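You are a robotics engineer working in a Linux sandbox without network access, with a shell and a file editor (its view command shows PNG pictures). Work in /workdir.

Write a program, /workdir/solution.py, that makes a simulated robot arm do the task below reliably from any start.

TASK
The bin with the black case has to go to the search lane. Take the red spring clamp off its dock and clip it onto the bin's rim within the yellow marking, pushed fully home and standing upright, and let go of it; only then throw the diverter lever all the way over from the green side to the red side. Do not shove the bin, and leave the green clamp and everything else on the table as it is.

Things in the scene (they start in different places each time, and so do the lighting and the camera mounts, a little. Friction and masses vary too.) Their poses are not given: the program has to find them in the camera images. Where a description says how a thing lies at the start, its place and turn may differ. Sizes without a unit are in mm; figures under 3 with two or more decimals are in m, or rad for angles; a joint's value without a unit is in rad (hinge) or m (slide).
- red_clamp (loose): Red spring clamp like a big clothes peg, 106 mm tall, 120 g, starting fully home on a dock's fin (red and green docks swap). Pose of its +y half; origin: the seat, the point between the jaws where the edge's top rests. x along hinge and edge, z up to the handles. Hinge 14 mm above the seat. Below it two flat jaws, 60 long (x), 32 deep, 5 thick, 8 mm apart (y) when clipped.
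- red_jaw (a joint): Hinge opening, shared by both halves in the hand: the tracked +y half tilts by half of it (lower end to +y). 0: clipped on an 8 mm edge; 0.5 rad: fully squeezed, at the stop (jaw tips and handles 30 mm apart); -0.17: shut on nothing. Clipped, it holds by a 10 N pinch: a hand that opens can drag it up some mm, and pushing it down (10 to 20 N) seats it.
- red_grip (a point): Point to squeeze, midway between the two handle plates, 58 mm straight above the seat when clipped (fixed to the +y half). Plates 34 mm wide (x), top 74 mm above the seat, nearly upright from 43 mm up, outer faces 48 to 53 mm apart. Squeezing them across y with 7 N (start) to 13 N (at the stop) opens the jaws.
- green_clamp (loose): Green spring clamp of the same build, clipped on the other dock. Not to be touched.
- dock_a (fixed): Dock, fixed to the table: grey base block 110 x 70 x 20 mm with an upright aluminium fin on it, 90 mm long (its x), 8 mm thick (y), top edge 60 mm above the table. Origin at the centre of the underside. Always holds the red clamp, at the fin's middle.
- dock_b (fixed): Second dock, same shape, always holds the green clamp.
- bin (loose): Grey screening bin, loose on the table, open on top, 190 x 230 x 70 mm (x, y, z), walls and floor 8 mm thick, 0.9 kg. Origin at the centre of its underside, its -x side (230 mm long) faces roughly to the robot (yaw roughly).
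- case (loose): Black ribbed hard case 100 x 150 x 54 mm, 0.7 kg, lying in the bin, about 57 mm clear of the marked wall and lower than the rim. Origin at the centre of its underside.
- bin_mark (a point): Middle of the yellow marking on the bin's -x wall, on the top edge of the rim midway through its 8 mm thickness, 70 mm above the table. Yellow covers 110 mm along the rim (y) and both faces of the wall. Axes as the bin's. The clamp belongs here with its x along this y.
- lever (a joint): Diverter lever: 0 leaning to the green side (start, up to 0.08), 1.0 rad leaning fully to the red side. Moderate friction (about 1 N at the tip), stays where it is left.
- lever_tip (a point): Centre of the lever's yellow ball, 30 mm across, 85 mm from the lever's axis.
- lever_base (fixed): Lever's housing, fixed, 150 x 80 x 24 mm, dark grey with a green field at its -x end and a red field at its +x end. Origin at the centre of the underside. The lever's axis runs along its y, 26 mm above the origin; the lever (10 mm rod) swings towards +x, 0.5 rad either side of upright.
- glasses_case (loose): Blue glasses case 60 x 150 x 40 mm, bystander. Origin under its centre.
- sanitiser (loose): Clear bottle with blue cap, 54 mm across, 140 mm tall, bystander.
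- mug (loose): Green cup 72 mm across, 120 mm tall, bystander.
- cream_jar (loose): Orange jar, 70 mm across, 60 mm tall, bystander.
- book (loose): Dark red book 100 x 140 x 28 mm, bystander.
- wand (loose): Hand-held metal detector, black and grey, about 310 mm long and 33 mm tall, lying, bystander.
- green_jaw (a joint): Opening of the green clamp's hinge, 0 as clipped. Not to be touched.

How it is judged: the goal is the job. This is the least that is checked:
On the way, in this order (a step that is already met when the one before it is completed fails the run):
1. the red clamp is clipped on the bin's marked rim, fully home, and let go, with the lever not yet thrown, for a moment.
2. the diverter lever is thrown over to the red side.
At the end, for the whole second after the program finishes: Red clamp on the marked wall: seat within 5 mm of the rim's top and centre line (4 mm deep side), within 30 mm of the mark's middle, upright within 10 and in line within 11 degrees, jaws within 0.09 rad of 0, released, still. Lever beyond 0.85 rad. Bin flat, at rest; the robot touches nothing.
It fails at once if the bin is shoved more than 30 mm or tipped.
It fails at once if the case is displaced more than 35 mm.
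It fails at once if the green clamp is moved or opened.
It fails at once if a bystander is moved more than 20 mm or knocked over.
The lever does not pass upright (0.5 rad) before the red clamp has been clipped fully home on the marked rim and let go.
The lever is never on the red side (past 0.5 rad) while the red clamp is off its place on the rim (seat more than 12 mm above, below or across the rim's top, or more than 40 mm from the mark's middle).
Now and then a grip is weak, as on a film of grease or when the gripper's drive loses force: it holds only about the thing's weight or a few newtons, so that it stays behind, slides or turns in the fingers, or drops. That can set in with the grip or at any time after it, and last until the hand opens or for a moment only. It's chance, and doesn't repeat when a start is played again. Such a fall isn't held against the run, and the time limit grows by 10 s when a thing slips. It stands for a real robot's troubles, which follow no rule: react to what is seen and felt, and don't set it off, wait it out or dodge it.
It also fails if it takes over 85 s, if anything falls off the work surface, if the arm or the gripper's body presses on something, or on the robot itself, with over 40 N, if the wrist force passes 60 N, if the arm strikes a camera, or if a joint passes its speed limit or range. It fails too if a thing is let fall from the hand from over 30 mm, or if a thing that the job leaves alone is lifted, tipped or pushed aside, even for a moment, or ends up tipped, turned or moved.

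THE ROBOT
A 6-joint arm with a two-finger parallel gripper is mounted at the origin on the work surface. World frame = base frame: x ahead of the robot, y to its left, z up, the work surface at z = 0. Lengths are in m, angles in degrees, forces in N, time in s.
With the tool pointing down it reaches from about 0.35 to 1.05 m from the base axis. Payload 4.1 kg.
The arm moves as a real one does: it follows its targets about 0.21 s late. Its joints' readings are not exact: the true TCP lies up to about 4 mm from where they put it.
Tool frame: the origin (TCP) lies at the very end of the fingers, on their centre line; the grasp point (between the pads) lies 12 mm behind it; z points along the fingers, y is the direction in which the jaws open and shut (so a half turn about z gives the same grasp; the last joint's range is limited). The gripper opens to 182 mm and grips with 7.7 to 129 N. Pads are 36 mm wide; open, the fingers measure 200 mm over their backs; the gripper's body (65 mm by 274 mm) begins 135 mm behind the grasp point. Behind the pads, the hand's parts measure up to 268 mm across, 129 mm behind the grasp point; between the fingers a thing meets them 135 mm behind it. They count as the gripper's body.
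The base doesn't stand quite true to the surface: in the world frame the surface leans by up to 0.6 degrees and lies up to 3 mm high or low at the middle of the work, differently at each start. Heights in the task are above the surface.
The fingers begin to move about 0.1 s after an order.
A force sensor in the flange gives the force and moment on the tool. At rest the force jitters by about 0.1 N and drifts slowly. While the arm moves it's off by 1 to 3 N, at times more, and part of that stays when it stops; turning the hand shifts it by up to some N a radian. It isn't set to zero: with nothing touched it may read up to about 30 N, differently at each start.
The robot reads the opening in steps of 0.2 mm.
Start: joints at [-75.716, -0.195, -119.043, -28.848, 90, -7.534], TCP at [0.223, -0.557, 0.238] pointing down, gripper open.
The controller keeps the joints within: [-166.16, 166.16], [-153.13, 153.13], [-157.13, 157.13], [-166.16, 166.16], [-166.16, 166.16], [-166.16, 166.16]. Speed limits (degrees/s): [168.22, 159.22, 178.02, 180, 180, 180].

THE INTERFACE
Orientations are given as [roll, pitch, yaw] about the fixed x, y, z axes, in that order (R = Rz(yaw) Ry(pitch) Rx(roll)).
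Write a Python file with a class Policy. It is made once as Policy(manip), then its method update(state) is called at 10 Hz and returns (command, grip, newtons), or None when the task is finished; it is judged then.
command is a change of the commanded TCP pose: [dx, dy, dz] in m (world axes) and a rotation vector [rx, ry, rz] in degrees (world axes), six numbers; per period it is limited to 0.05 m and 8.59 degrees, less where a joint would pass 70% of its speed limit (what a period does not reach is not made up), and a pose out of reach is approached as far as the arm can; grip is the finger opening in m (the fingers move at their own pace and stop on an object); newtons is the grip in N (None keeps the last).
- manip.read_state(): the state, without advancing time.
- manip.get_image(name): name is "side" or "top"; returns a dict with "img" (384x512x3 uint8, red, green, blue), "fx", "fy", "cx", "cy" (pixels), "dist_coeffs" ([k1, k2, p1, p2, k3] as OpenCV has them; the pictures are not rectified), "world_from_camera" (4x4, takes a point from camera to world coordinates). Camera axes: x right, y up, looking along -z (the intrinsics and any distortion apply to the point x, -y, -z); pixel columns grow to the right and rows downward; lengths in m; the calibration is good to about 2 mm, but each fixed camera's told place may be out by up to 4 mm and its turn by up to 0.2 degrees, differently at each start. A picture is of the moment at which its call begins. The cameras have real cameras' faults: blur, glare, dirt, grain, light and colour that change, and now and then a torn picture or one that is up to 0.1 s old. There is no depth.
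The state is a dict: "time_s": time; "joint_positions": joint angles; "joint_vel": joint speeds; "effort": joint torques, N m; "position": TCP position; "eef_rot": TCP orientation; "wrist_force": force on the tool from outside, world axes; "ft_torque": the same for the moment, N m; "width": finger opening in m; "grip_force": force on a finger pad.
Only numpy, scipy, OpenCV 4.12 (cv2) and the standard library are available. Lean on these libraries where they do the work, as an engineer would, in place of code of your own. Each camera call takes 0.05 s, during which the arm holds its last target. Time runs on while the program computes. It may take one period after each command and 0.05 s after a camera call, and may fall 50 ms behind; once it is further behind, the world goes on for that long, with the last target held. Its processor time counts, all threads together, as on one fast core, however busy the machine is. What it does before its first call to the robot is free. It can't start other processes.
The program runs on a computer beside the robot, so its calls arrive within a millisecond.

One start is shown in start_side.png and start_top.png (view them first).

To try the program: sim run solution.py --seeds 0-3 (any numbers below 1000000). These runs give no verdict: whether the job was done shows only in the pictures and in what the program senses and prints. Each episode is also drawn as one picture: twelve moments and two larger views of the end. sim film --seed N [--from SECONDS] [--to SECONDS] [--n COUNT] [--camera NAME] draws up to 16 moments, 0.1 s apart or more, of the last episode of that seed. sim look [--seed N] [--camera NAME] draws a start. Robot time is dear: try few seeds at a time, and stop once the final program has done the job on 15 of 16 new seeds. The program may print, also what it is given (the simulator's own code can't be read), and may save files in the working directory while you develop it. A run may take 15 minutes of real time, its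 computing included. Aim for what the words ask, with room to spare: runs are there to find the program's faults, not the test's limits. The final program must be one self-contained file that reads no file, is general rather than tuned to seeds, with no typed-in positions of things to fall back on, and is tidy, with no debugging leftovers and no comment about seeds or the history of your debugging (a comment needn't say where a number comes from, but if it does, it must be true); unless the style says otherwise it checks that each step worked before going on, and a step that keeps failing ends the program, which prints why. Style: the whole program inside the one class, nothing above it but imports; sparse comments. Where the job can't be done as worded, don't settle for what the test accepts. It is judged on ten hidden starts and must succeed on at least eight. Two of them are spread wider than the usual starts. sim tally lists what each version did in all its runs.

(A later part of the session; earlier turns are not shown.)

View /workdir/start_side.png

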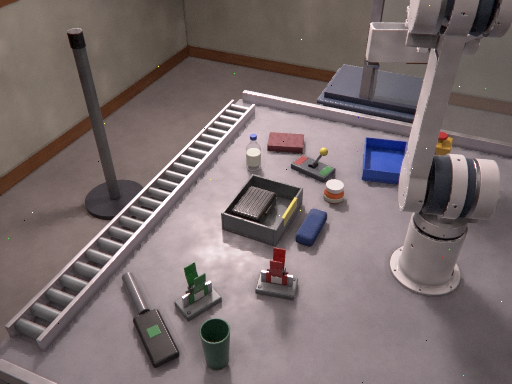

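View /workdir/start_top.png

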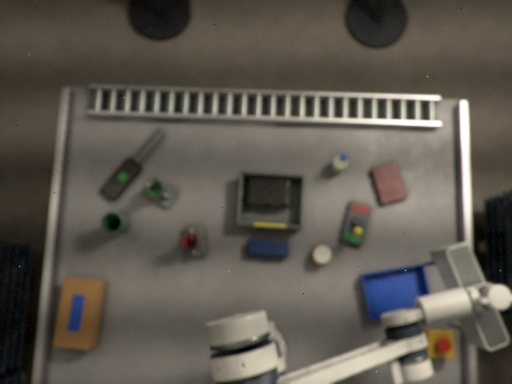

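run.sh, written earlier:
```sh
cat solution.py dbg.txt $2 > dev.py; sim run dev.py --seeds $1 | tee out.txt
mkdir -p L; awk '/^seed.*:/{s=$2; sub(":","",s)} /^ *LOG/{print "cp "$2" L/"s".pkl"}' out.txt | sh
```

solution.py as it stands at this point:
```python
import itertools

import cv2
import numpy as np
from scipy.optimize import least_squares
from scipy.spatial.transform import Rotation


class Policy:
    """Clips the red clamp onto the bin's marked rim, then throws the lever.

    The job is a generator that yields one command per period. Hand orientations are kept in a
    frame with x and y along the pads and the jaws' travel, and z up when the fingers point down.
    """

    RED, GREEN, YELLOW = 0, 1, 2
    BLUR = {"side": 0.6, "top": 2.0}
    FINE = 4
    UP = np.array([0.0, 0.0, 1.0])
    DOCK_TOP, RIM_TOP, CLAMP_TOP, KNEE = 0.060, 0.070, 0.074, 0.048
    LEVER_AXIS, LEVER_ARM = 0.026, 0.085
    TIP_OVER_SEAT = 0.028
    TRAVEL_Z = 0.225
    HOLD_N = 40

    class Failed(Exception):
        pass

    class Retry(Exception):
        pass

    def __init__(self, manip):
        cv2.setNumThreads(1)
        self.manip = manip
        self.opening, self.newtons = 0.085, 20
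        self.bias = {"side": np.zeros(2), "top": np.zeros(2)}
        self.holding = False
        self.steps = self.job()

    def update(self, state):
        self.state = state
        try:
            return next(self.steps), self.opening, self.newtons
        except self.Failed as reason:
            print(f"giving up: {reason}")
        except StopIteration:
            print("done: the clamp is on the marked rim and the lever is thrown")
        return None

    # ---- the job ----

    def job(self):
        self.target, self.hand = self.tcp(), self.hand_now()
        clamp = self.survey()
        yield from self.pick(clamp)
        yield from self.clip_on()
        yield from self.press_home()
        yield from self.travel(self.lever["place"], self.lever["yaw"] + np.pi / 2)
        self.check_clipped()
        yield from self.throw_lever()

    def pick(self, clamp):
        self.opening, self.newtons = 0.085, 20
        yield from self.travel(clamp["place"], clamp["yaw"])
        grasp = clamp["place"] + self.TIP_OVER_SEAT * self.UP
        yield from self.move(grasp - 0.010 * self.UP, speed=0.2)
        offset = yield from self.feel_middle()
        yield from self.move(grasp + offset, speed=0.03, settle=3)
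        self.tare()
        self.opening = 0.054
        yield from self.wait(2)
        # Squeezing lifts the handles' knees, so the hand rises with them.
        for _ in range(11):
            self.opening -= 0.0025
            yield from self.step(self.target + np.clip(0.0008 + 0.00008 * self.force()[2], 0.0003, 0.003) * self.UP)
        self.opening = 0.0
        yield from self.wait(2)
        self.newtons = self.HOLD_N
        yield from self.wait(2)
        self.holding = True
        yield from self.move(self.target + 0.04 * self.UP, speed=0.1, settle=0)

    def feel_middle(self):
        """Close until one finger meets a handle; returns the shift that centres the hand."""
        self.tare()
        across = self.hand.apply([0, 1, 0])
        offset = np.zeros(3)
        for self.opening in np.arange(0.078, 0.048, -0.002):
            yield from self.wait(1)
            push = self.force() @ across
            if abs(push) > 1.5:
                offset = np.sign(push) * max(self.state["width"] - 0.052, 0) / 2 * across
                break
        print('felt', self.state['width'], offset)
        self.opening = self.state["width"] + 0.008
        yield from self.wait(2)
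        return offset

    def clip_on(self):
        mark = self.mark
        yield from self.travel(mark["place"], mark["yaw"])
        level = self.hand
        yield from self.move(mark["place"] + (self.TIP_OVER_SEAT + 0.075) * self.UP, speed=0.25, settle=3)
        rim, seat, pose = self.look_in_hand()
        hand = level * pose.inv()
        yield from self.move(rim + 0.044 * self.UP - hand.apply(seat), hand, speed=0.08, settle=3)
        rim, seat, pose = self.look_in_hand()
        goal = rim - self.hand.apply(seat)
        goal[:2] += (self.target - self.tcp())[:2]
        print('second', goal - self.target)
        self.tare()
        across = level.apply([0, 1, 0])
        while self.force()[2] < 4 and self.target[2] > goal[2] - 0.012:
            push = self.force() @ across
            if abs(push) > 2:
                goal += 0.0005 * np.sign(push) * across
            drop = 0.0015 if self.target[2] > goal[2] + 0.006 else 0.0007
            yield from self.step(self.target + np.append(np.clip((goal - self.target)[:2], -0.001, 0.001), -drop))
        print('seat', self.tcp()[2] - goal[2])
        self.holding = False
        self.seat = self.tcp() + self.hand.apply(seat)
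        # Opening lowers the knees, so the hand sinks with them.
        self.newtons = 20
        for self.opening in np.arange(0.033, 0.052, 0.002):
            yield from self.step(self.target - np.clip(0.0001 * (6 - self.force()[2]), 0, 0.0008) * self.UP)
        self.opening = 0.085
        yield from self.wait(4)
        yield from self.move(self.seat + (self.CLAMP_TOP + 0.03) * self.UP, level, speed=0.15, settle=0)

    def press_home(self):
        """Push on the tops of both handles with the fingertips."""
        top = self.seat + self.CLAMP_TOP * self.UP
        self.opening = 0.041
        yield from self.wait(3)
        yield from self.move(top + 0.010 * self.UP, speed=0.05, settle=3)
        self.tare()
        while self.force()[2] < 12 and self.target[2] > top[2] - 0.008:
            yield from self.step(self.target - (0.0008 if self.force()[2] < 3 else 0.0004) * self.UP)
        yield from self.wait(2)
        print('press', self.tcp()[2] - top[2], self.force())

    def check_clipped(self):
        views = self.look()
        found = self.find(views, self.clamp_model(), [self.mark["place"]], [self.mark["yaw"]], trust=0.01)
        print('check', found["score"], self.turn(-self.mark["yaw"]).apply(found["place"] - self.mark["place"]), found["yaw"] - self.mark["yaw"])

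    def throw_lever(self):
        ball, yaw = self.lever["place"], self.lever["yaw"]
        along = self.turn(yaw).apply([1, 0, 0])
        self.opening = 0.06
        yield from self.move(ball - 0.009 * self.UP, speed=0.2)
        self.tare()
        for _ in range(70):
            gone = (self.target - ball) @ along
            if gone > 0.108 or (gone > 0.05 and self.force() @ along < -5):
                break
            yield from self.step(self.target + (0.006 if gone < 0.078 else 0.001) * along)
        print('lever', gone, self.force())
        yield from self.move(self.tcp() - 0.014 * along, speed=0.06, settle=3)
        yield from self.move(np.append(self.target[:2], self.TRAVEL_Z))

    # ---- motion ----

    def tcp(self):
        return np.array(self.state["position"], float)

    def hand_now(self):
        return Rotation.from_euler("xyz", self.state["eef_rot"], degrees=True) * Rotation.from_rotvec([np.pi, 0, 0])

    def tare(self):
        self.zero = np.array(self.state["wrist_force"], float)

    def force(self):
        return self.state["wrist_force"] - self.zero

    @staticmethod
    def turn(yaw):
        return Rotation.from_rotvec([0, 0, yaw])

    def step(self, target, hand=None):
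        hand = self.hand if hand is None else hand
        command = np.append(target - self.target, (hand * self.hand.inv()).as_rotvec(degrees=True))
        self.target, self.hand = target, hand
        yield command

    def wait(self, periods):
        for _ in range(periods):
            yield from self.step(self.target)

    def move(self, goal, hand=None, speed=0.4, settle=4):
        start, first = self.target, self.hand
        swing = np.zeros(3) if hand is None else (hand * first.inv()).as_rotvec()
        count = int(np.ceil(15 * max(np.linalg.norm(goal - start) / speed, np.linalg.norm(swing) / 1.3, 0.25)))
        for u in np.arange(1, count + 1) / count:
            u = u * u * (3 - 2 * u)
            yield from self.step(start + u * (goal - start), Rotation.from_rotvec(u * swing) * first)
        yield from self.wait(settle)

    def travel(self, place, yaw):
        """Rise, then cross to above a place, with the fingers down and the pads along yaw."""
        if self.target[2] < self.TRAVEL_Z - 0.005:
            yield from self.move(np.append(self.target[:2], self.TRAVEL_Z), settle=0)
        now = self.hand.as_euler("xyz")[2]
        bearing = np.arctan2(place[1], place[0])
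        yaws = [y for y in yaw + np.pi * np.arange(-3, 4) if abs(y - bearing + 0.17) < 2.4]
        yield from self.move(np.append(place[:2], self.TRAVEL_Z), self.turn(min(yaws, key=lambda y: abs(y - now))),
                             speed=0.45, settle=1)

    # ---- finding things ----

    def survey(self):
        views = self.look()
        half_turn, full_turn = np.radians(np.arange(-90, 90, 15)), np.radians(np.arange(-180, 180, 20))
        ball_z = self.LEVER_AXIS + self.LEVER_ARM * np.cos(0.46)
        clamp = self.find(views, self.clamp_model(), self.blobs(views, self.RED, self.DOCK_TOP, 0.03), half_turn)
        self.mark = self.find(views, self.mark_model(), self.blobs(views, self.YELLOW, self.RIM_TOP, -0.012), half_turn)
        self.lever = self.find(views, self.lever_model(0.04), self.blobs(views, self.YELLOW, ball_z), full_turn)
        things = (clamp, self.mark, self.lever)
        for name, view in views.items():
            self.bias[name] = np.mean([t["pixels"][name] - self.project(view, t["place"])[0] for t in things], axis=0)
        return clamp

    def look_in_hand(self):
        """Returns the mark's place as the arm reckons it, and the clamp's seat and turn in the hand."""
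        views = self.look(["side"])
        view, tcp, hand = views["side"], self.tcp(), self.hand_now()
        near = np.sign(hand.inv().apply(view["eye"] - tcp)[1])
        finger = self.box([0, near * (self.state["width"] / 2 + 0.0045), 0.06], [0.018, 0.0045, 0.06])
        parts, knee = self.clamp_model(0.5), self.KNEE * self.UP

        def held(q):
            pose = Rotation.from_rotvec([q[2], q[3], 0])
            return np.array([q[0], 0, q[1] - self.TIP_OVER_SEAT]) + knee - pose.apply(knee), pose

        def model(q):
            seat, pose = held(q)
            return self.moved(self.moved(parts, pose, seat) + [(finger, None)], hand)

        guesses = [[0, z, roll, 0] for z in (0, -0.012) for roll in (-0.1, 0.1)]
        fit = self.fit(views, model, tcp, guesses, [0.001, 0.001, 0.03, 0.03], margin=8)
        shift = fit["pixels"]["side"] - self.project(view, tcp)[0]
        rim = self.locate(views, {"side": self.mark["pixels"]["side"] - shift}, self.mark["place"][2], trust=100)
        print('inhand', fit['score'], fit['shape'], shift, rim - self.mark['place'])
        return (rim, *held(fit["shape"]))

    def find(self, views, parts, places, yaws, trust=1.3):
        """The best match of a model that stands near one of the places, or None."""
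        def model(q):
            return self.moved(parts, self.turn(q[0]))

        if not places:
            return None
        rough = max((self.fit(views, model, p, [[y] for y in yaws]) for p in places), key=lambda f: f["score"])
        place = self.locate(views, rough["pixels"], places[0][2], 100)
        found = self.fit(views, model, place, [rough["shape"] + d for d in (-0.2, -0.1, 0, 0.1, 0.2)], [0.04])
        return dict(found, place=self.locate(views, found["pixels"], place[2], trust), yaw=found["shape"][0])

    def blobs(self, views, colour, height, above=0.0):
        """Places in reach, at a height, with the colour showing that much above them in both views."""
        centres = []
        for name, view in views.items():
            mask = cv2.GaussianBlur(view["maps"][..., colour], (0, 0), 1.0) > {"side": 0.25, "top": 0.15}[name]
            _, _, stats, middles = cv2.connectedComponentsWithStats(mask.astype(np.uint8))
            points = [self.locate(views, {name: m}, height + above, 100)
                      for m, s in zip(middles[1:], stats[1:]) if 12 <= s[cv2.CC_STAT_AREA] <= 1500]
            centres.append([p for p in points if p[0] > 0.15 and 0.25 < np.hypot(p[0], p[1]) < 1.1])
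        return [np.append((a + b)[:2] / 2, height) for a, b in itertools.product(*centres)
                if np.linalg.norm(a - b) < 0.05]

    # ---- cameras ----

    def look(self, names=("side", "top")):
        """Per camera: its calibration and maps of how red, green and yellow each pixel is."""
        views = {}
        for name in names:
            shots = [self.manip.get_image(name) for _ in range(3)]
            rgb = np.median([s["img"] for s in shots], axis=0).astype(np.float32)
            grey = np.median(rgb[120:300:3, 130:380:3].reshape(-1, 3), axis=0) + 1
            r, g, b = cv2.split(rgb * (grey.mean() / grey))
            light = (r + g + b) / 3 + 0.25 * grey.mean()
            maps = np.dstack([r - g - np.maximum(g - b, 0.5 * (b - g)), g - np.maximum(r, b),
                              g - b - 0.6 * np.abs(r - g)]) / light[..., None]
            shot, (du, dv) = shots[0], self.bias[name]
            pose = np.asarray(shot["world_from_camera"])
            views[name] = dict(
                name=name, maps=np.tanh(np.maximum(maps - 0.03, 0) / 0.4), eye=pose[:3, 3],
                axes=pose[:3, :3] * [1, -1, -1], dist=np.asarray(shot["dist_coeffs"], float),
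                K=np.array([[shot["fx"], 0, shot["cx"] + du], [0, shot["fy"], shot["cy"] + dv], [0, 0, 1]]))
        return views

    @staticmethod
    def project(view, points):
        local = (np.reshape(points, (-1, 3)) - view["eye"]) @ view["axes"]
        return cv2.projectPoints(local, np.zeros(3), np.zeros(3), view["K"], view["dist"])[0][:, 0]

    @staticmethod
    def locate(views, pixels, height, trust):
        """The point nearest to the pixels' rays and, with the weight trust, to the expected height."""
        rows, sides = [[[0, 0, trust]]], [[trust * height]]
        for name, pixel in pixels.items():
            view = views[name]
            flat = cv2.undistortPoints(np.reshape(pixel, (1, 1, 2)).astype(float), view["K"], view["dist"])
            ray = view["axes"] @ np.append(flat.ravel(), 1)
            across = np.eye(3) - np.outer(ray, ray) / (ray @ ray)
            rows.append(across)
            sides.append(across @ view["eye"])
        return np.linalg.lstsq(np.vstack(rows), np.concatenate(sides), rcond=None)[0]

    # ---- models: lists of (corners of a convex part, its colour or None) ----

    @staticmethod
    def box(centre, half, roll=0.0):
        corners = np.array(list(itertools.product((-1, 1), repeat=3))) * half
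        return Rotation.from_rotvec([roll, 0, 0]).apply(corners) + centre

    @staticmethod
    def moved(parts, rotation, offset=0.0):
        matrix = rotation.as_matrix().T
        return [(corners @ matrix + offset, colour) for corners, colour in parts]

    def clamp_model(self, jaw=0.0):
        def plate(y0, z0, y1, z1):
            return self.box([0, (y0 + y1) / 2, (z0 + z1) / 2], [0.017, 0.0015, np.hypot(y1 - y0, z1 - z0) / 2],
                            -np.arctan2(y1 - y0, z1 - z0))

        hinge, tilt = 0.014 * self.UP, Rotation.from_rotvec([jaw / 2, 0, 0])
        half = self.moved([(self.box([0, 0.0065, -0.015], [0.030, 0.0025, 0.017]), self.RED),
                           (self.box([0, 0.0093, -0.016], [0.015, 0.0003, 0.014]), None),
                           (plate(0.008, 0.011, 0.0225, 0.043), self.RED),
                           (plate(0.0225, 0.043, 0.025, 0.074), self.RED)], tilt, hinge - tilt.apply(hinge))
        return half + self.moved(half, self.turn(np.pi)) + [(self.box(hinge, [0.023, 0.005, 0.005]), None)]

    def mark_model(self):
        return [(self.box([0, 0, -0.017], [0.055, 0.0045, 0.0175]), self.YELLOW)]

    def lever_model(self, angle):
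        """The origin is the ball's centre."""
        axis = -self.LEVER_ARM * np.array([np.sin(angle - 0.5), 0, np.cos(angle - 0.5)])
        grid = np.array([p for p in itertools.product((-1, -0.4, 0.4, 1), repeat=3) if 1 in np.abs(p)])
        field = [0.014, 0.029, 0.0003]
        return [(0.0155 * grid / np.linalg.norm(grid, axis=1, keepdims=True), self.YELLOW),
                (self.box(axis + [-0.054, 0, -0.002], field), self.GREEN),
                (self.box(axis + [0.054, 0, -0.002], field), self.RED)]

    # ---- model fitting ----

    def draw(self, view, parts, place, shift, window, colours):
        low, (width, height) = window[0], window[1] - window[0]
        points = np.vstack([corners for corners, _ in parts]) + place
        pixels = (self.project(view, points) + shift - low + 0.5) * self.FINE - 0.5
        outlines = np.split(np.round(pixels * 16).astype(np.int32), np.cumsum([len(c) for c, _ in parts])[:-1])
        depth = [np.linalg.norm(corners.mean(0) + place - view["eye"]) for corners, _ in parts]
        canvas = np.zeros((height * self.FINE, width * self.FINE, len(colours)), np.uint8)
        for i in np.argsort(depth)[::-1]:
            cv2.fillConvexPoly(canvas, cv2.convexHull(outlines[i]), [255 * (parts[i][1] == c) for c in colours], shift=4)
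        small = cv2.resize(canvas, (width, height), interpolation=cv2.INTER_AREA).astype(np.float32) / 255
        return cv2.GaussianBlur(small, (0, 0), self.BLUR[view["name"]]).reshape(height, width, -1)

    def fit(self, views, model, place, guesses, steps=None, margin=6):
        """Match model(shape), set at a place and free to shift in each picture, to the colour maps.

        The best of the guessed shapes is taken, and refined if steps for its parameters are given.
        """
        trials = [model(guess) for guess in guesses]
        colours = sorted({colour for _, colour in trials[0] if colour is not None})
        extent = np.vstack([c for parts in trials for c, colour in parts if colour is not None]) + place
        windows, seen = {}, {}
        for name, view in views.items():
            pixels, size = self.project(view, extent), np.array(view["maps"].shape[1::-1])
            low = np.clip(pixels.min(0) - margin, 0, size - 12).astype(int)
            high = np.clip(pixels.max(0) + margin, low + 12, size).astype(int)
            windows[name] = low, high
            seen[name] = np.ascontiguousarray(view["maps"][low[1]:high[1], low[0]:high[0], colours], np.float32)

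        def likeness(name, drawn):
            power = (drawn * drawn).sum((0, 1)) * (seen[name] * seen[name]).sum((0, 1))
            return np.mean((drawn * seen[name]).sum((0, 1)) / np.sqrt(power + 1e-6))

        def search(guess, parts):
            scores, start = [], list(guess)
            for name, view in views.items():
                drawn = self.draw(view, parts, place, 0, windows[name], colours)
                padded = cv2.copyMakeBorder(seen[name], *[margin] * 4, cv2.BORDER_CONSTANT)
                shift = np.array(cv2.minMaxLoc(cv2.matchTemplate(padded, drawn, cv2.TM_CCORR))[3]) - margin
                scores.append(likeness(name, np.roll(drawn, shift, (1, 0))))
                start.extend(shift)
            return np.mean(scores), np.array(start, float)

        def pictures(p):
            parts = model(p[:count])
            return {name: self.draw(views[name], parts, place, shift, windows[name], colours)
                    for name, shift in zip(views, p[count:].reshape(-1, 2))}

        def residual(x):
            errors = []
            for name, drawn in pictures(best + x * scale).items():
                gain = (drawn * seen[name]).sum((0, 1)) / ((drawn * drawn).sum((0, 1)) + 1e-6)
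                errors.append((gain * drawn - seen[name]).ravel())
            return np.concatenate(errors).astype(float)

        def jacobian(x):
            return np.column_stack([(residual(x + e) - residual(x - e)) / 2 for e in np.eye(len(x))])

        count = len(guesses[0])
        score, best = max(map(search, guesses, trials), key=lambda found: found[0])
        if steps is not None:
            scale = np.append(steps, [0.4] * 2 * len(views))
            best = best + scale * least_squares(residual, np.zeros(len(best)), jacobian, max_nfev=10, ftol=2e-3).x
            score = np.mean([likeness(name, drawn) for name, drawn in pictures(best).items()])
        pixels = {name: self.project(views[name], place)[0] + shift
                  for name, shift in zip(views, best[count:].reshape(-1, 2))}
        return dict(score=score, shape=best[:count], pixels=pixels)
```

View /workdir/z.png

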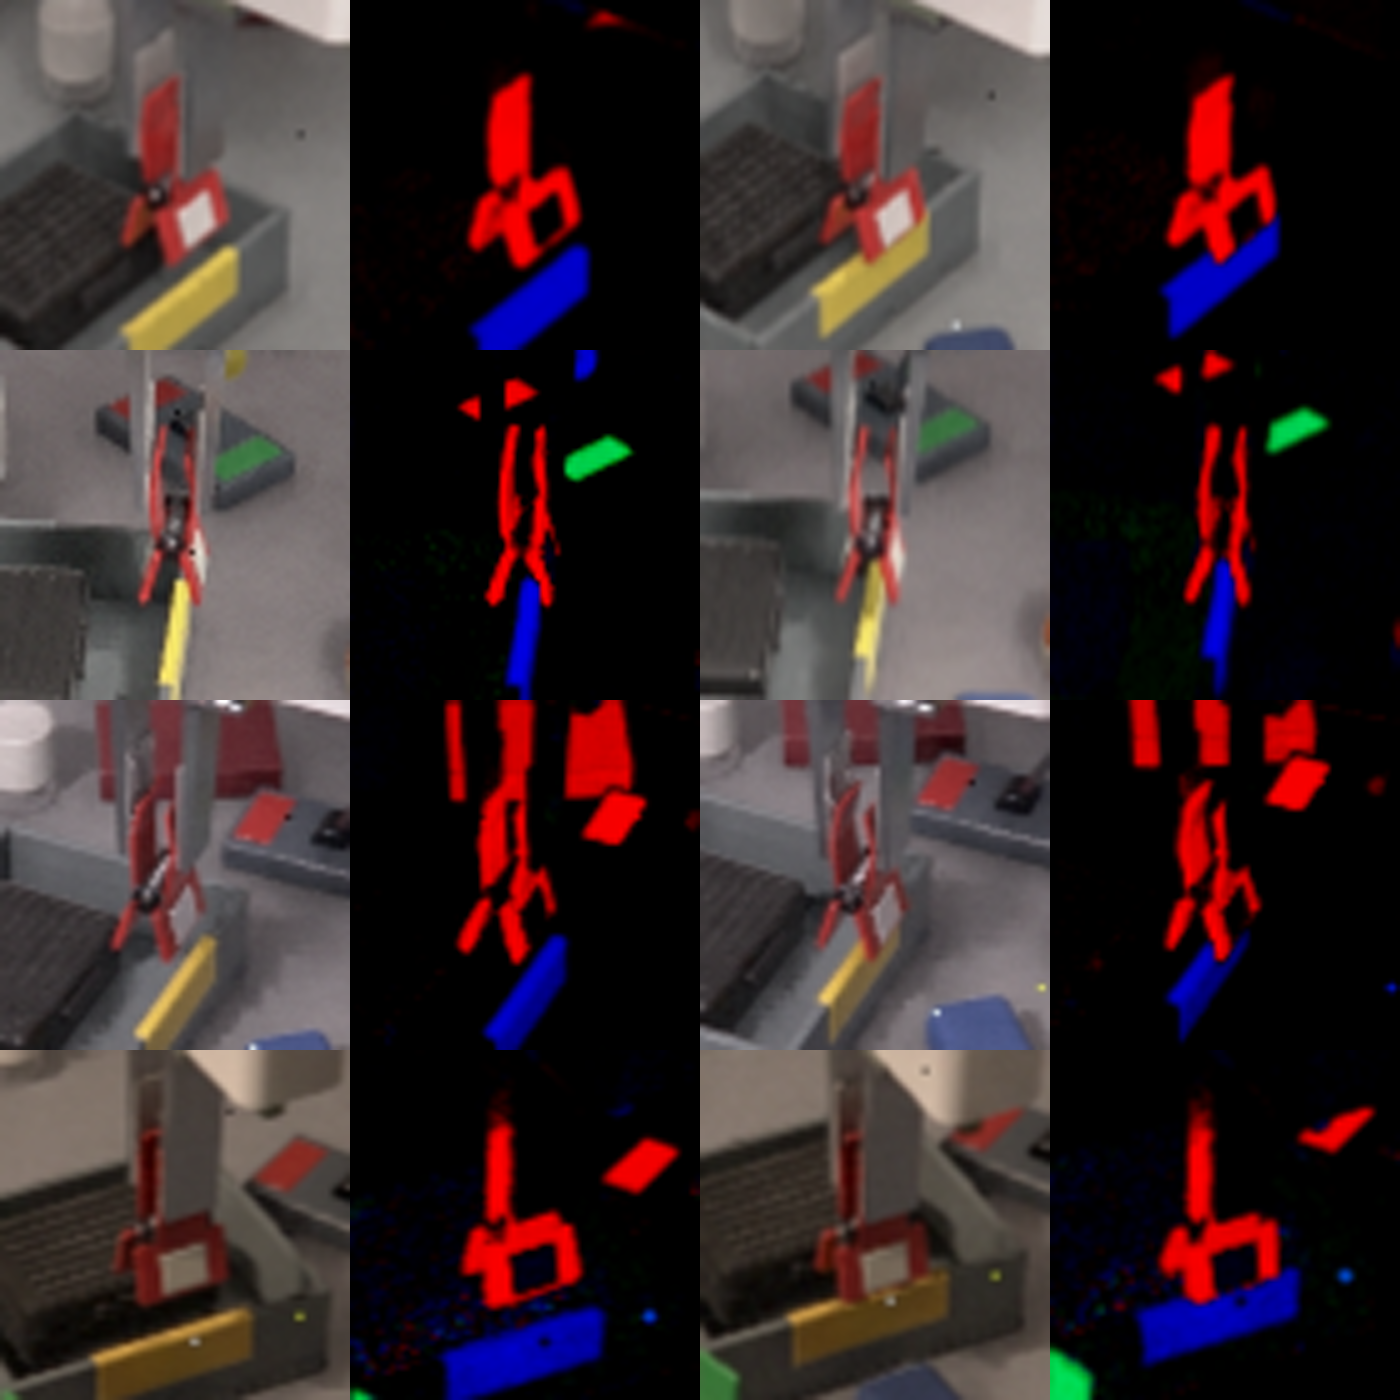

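```bash
cd /workdir; python3 - <<'E'
s=open('solution.py').read()
def R(a,b):
    global s
    assert s.count(a)==1,a
    s=s.replace(a,b)
R('''        self.holding = False
        self.steps''','''        self.clear = {"side": 1.0, "top": 1.0}
        self.holding = False
        self.steps''')
R('''        return clamp

''','''            # Other red things (the book, the lever's field) are left out of later fits.
            red = cv2.dilate(cv2.blur(view["maps"][..., self.RED], (3, 3)), np.ones((3, 3))) > 0.25
            middle = self.project(view, clamp["place"] + 0.02 * self.UP)[0]
            radius = 0.08 * view["K"][0, 0] / np.linalg.norm(clamp["place"] - view["eye"])
            self.clear[name] = cv2.circle((~red).astype(np.float32), middle.astype(int), int(radius), 1, -1)
        return clamp

''')
R('''            shot, (du, dv) =''','''            weight = np.ones_like(maps)
            weight[..., self.RED] = self.clear[name]
            shot, (du, dv) =''')
R('''name=name, maps=np.tanh(np.maximum(maps - 0.03, 0) / 0.4), eye''','''name=name, maps=np.tanh(np.maximum(maps - 0.03, 0) / 0.4) * weight, weight=weight, eye''')
R('''        windows, seen = {}, {}''','''        windows, seen, weight = {}, {}, {}''')
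R('''            seen[name] = np.ascontiguousarray(view["maps"][low[1]:high[1], low[0]:high[0], colours], np.float32)
''','''            crop = np.s_[low[1]:high[1], low[0]:high[0], colours]
            seen[name], weight[name] = np.ascontiguousarray(view["maps"][crop]), view["weight"][crop]
''')
R("np.roll(drawn, shift, (1, 0))))","np.roll(drawn, shift, (1, 0)) * weight[name]))")
R("windows[name], colours)\n                    for name","windows[name], colours) * weight[name]\n                    for name")
R("steps=None, margin=6):","steps=None, margin=6, prior=None):")
R('''            errors = []
''','''            errors = [[] if prior is None else prior(best + x * scale)]
''')
R("[0.001, 0.001, 0.03, 0.03], margin=8)","[0.001, 0.001, 0.03, 0.03], margin=8,\n                       prior=lambda p: (p - [0, -0.005, 0, 0, 0, 0]) / [0.008, 0.012, 0.2, 0.1, 1.5, 1.5])")
R('''        while self.force()[2] < 12 and self.target[2] > top[2] - 0.008:
            yield from self.step(self.target - (0.0008 if self.force()[2] < 3 else 0.0004) * self.UP)
        yield from self.wait(2)
''','''        while self.force()[2] < 3 and self.target[2] > top[2] - 0.010:
            yield from self.step(self.target - 0.0007 * self.UP)
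        yield from self.wait(2)
        while self.force()[2] < 11 and self.target[2] > top[2] - 0.010:
            yield from self.step(self.target - 0.0003 * self.UP)
        yield from self.wait(1)
''')
R('''self.force())

    def check_c''','''self.force())
        yield from self.move(self.target + 0.008 * self.UP, speed=0.02, settle=1)

    def check_c''')
R("self.TRAVEL_Z), settle=0)","self.TRAVEL_Z), speed=0.25, settle=0)")
R("self.TRAVEL_Z))\n\n","self.TRAVEL_Z), speed=0.25)\n\n")
R("speed=0.25, settle=3)","speed=0.2, settle=4)")
R("print('seat', self.tcp()[2] - goal[2])","print('seat', self.tcp()[2] - goal[2], self.force())")
open('solution.py','w').write(s)
E
sh run.sh 4-11
```

```text
seed 4: ran (33.43 s, 0.43 s of it while the program computed)
  peaks (forces smoothed over 0.04 s; joint_speed as a share of its limit): {'wrist_N': 19.67, 'joint_speed': 0.37}
  printed:
    felt 0.056406000000000005 [-0.0005 -0.0021 -0.    ]
    inhand 0.8774276 [ 0.0026 -0.009   0.0124 -0.0352] [-0.5734  0.2149] [-0.0018 -0.0049  0.    ]
    inhand 0.9122753 [ 0.0031 -0.0088 -0.0018 -0.0019] [-0.5844 -0.107 ] [-0.0024 -0.0036 -0.    ]
    second [ 0.0001  0.0012 -0.0442]
    seat -0.0034704657071548406 [-2.3739  0.672   7.2749]
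    press 0.00344824511979569 [-7.9976  4.1591 17.0941]
    check 0.92492163 [ 0.0018 -0.0002 -0.0001] -0.029036368808132318
    lever 0.09699999999999956 [-6.0337 -0.4035 -1.1919]
    done: the clamp is on the marked rim and the lever is thrown
    LOG logs/4_23884.pkl
seed 5: ran (36.52 s, 0.12 s of it while the program computed)
  peaks (forces smoothed over 0.04 s; joint_speed as a share of its limit): {'wrist_N': 24.55, 'joint_speed': 0.52}
  printed:
    felt 0.056406000000000005 [ 0.0003 -0.0022  0.    ]
    inhand 0.9833983 [ 0.0018 -0.0043 -0.029   0.0016] [-0.56  -0.059] [-0.0025 -0.0016 -0.    ]
    inhand 0.97727793 [ 0.0006 -0.0048 -0.0474  0.0023] [-0.6907 -0.1784] [-0.0031 -0.0013 -0.    ]
    second [-0.0013  0.0024 -0.0435]
    seat -0.001500725038240197 [-1.8123 -0.0205  6.7818]
    press 7.88370947432393e-05 [-7.2208 -2.1338 12.8167]
    check 0.9391308 [0.0016 0.0024 0.0002] -0.016122248505622272
    lever 0.09599999999999966 [-13.0843  -2.8931   5.0904]
    done: the clamp is on the marked rim and the lever is thrown
    LOG logs/6_23885.pkl
seed 6: ran (33.88 s, 0.18 s of it while the program computed)
  peaks (forces smoothed over 0.04 s; joint_speed as a share of its limit): {'wrist_N': 28.21, 'joint_speed': 0.6}
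  printed:
    felt 0.052360000000000004 [ 0.0001 -0.0002  0.    ]
    inhand 0.9368443 [ 0.0011 -0.0036 -0.0173  0.0084] [-0.7643 -0.1076] [-0.002  -0.0033 -0.    ]
    inhand 0.9064665 [ 0.0044  0.0003 -0.0062 -0.0002] [-0.6072 -0.103 ] [-0.0016 -0.0031  0.    ]
    second [ 0.0013 -0.003  -0.0479]
    seat 0.004194258774629797 [-0.7782  0.2363  4.7525]
    press -0.004383859140987406 [-7.2422  1.5836 15.3191]
    check 0.9149192 [ 0.0076 -0.0002  0.    ] -0.06441491758203255
    lever 0.09499999999999995 [-13.639    2.1517   7.0053]
    done: the clamp is on the marked rim and the lever is thrown
    LOG logs/5_23887.pkl
seed 7: ran (34.17 s, 0.17 s of it while the program computed)
  peaks (forces smoothed over 0.04 s; joint_speed as a share of its limit): {'wrist_N': 25.61, 'joint_speed': 0.36}
  printed:
    felt 0.05831 [-0.0006 -0.0031 -0.    ]
    inhand 0.95803624 [-0.0047 -0.0019 -0.0005 -0.0099] [-1.425  -0.0993] [-0.0049 -0.0022 -0.    ]
    inhand 0.9454498 [-0.0057 -0.0014  0.0058 -0.0191] [-1.3621 -0.1981] [-0.0049 -0.0017  0.    ]
    second [-0.0004  0.0004 -0.0445]
    seat 0.0014927080462308756 [-0.8753  0.7479  4.5306]
    press -0.0022120490499808465 [-6.2533  0.927  12.5042]
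    check 0.91847384 [ 0.006   0.0024 -0.0028] -0.004669189392326745
    lever 0.09200000000000046 [-9.8954 -0.1495  5.4892]
    done: the clamp is on the marked rim and the lever is thrown
    LOG logs/7_23888.pkl
seed 8: ran (37.34 s, 0.24 s of it while the program computed)
  peaks (forces smoothed over 0.04 s; joint_speed as a share of its limit): {'wrist_N': 18.69, 'joint_speed': 0.6}
  printed:
    felt 0.052360000000000004 [-0.0001  0.0001  0.    ]
    inhand 0.8839339 [-0.0016 -0.0113  0.0241 -0.0215] [ 0.126  -0.1197] [ 0.0026 -0.0079 -0.    ]
    inhand 0.8648386 [ 0.0014 -0.009   0.0464 -0.0425] [ 0.0585 -0.1912] [ 0.0023 -0.0077  0.    ]
    second [ 0.002  -0.0042 -0.0463]
    seat -0.0064927722588990905 [ 0.0403 -0.5022  4.1349]
    press 0.000920597813800883 [-6.145  -4.9091 14.1689]
    check 0.9177506 [ 0.014   0.0015 -0.0097] 0.020344200189851502
    lever 0.09800000000000003 [-5.6111 -1.6678 -1.0146]
    done: the clamp is on the marked rim and the lever is thrown
    LOG logs/9_27074.pkl
seed 9: ran (35.62 s, 0.12 s of it while the program computed)
  peaks (forces smoothed over 0.04 s; joint_speed as a share of its limit): {'wrist_N': 17.55, 'joint_speed': 0.47}
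  printed:
    felt 0.052360000000000004 [ 0.0001 -0.0001  0.    ]
    inhand 0.9731701 [ 0.001  -0.0026 -0.0497  0.0291] [-2.0235  0.826 ] [-0.0037 -0.0109  0.    ]
    inhand 0.96774906 [ 0.0014 -0.0043 -0.0484  0.0479] [-2.084  0.407] [-0.0047 -0.009  -0.    ]
    second [-0.0009  0.0027 -0.0423]
    seat 0.0018525549579635758 [-2.6117  0.7532  8.4467]
    press -0.003114916323135264 [-5.8018  1.1567 11.1008]
    check 0.9191104 [ 0.0087  0.0006 -0.0021] -0.04261164667323847
    lever 0.08899999999999987 [-5.345  -4.1957 -1.8115]
    done: the clamp is on the marked rim and the lever is thrown
    LOG logs/8_27099.pkl
seed 10: ran (33.42 s, 0.12 s of it while the program computed)
  peaks (forces smoothed over 0.04 s; joint_speed as a share of its limit): {'wrist_N': 20.79, 'joint_speed': 0.4}
  printed:
    felt 0.062356 [-0.0013 -0.005   0.    ]
    inhand 0.9780385 [-0.0007 -0.0091  0.0125 -0.0289] [-0.9129 -0.0565] [-0.004  -0.0021  0.    ]
    inhand 0.96758455 [-0.0005 -0.0082  0.0223 -0.0492] [-1.115   0.1465] [-0.0042 -0.0033 -0.    ]
    second [-0.0005  0.0008 -0.0449]
    seat -0.003380279307642148 [1.4287 0.0161 4.4324]
    press 0.004491342031773982 [-6.1846  4.0325 12.283 ]
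    check 0.928777 [ 0.0019  0.0023 -0.001 ] 0.00851492834159151
    lever 0.09400000000000042 [-11.6873  -1.2889   3.4561]
    done: the clamp is on the marked rim and the lever is thrown
    LOG logs/10_27130.pkl
seed 11: ran (34.38 s, 0.18 s of it while the program computed)
  peaks (forces smoothed over 0.04 s; joint_speed as a share of its limit): {'wrist_N': 21.77, 'joint_speed': 0.41}
  printed:
    felt 0.054264 [-0.0001 -0.0011  0.    ]
    inhand 0.9153568 [-0.0014 -0.0078 -0.0233 -0.0211] [-0.2692 -0.0746] [-0.0003 -0.0055  0.    ]
    inhand 0.9185839 [-0.0006 -0.0092 -0.0234 -0.0307] [-0.4275 -0.0891] [-0.0008 -0.0056  0.    ]
    second [-0.0005  0.0019 -0.0426]
    seat -0.004169001940097422 [-0.7991  0.5812  6.9724]
    press -0.0023504410774093654 [-7.4083  2.0772 19.1878]
    check 0.8380182 [ 0.0064  0.0019 -0.0046] 0.013862703880701766
    lever 0.09500000000000074 [-11.7215  -3.7319   3.4475]
    done: the clamp is on the marked rim and the lever is thrown
    LOG logs/11_27179.pkl
seed 4 drawn, picture: /workdir/pics/film_34_4.png
seed 5 drawn, picture: /workdir/pics/film_34_5.png
seed 6 drawn, picture: /workdir/pics/film_34_6.png
seed 7 drawn, picture: /workdir/pics/film_34_7.png
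seed 8 drawn, picture: /workdir/pics/film_34_8.png
seed 9 drawn, picture: /workdir/pics/film_34_9.png
seed 10 drawn, picture: /workdir/pics/film_34_10.png
seed 11 drawn, picture: /workdir/pics/film_34_11.png
8 run
```

```bash
cd /workdir; cat > drop.txt <<'E'
B2=Policy
class Policy(B2):
    def job(s):
        s.target,s.hand=s.tcp(),s.hand_now()
        c=s.survey()
        yield from s.pick(c)
        g=s.travel(s.mark['place'],s.mark['yaw'])
        d=np.random.default_rng(os.getpid()).uniform(.03,.14)
        for cmd in g:
            if np.linalg.norm((s.tcp()-c['place'])[:2])>d: s.opening=.09;s.holding=False
            yield cmd
        yield from s.travel(np.array([.5,-.4,0]),0.)
        s.look()
        yield from s.move(np.array([.6,-.3,.35]),s.hand*Rotation.from_rotvec([.4,.3,0]),settle=1)
        yield from s.move(np.array([.6,-.3,.35]),s.hand*Rotation.from_rotvec([-.8,0,0]),settle=1)
E
mkdir -p keep; cp L/* keep/; sh run.sh 12-15 drop.txt | grep -v felt
cat > sd.py <<'E'
import pickle,sys,numpy as np,cv2
rows=[]
for s in sys.argv[1:]:
  L,S=pickle.load(open(f'L/{s}.pkl','rb'))
  g=lambda c:np.median([x[2]['img'] for x in S if x[1]==c][-3:],0).astype(np.uint8)[...,::-1]
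  rows.append(cv2.resize(np.hstack([g('side')[150:360,130:350],g('top')[110:320,110:290]]),None,fx=2.2,fy=2.2,interpolation=cv2.INTER_CUBIC))
if len(rows)%2: rows.append(rows[0]*0)
cv2.imwrite('z.png',np.vstack([np.hstack(rows[i:i+2]) for i in range(0,len(rows),2)]))
E
python3 sd.py 12 13 14 15; mkdir -p D; cp L/1[2-5].pkl D/
```

View /workdir/z.png

```text
seed 12: ran (17.13 s, 0.23 s of it while the program computed)
  peaks (forces smoothed over 0.04 s; joint_speed as a share of its limit): {'wrist_N': 9.57, 'joint_speed': 0.55}
  printed:
    done: the clamp is on the marked rim and the lever is thrown
    LOG logs/12_3041.pkl
seed 13: ran (17.29 s, 0.09 s of it while the program computed)
  peaks (forces smoothed over 0.04 s; joint_speed as a share of its limit): {'wrist_N': 5.22, 'joint_speed': 0.55}
  printed:
    done: the clamp is on the marked rim and the lever is thrown
    LOG logs/15_3045.pkl
seed 14: ran (16.65 s, 0.15 s of it while the program computed)
  peaks (forces smoothed over 0.04 s; joint_speed as a share of its limit): {'wrist_N': 5.64, 'joint_speed': 0.55}
  printed:
    done: the clamp is on the marked rim and the lever is thrown
    LOG logs/13_3043.pkl
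seed 15: ran (17.5 s, 0.2 s of it while the program computed)
  peaks (forces smoothed over 0.04 s; joint_speed as a share of its limit): {'wrist_N': 11.81, 'joint_speed': 0.65}
  printed:
    done: the clamp is on the marked rim and the lever is thrown
    LOG logs/14_3046.pkl
seed 12 drawn, picture: /workdir/pics/film_38_12.png
seed 13 drawn, picture: /workdir/pics/film_38_13.png
seed 14 drawn, picture: /workdir/pics/film_38_14.png
seed 15 drawn, picture: /workdir/pics/film_38_15.png
4 run
```

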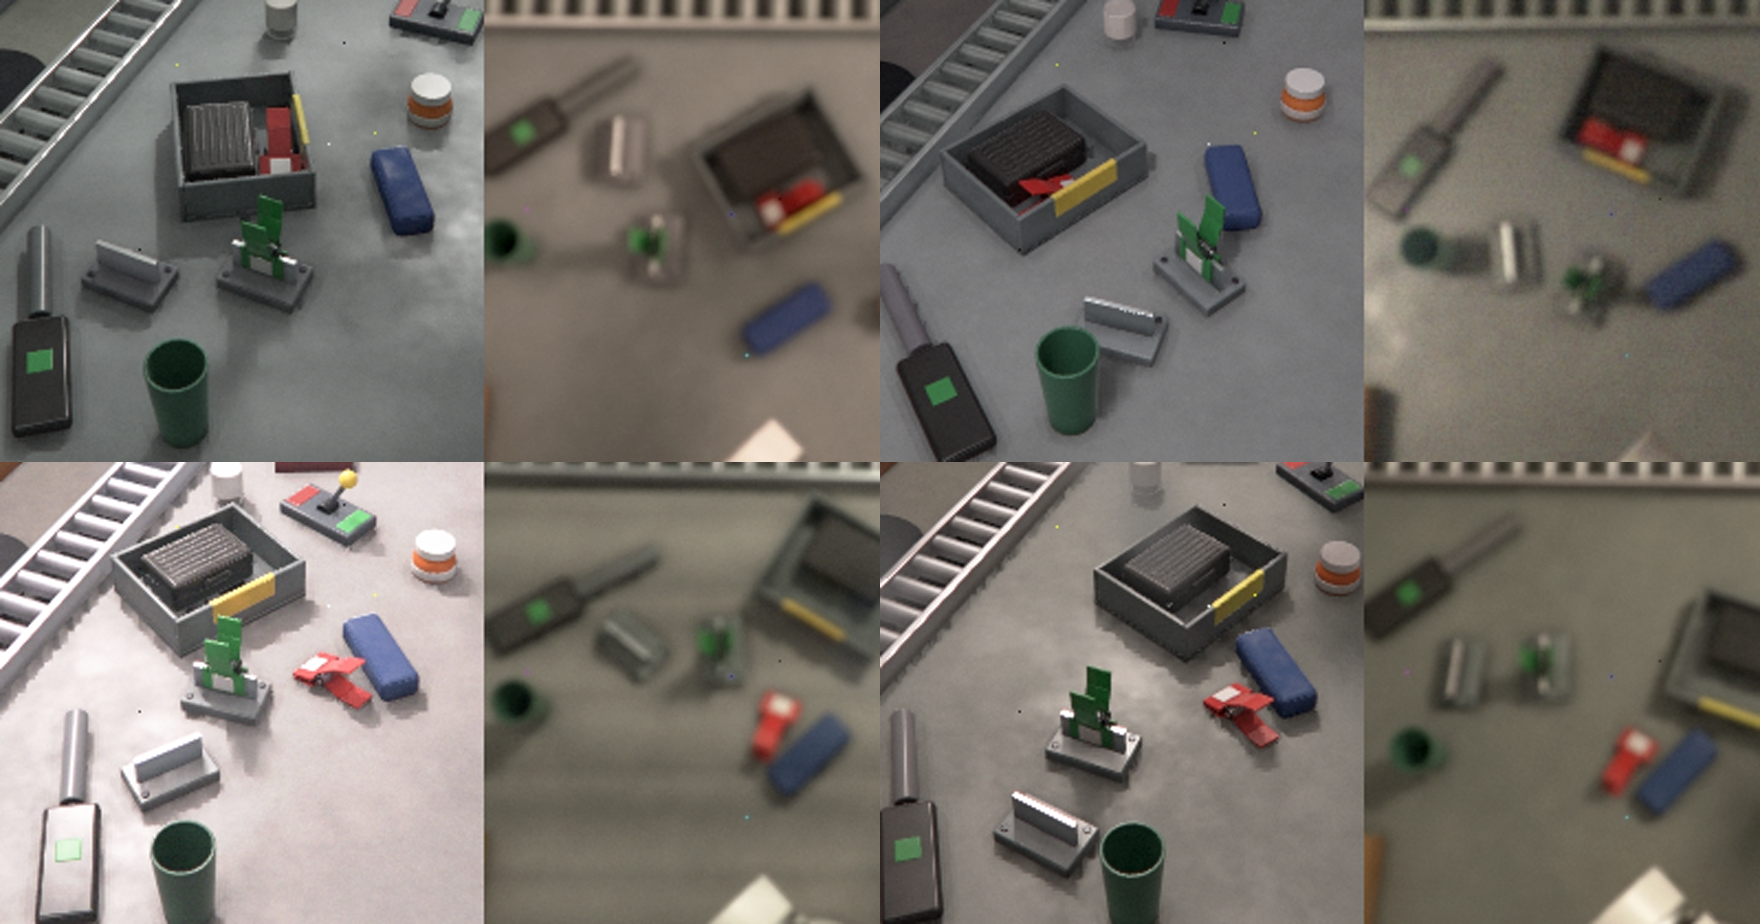

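```bash
cd /workdir; cat > kin.py <<'E'
import pickle,glob,numpy as np,itertools
from scipy.spatial.transform import Rotation as R
from scipy.optimize import least_squares
S=[l[0] for f in glob.glob('D/*.pkl')+glob.glob('keep/[0-5].pkl') for l in pickle.load(open(f,'rb'))[0][::5]]
Q=np.radians([s['joint_positions'] for s in S]);P=np.array([s['position'] for s in S])
H=R.from_euler('xyz',[s['eef_rot'] for s in S],degrees=True)*R.from_rotvec([np.pi,0,0])
rv=lambda ax,a:R.from_rotvec(np.outer(a,ax))
for s4,s5,s6 in itertools.product((1,-1),repeat=3):
    h=rv([0,0,1],Q[:,0])*rv([0,s4,0],Q[:,1]-Q[:,2]+Q[:,3]-np.pi/2)*rv([s5,0,0],Q[:,4]-np.pi/2)*rv([0,0,s6],Q[:,5])
    e=np.degrees((h*H.inv()).magnitude()).max();print(s4,s5,s6,e)
    if e<1:
        r1=rv([0,0,1],Q[:,0]);r2=r1*rv([0,s4,0],Q[:,1]);r3=r2*rv([0,-s4,0],Q[:,2]);r4=r3*rv([0,s4,0],Q[:,3])
        cols=[np.tile([0,0,1.],(len(Q),1)),r1.apply([1,0,0]),r1.apply([0,1,0])]+[r.apply(a) for r in (r2,r3,r4) for a in([1,0,0],[0,0,1])]+[h.apply([0,0,1])]
        A=np.stack(cols,-1).reshape(-1,len(cols));x=np.linalg.lstsq(A,P.ravel(),rcond=None)[0];print(x.round(4),np.abs(A@x-P.ravel()).max())
E
python3 kin.py
```

```text
1 1 1 174.15110621058784
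1 1 -1 8.597116237862566e-14
[ 0.3116  0.      0.0787  0.      0.4483 -0.      0.4265 -0.      0.2227
 -0.3155] 1.609823385706477e-15
1 -1 1 174.15111221326987
1 -1 -1 48.202310190809925
-1 1 1 174.15537904162733
-1 1 -1 52.94999749741651
-1 -1 1 174.15220882617214
-1 -1 -1 54.78084599130563
```

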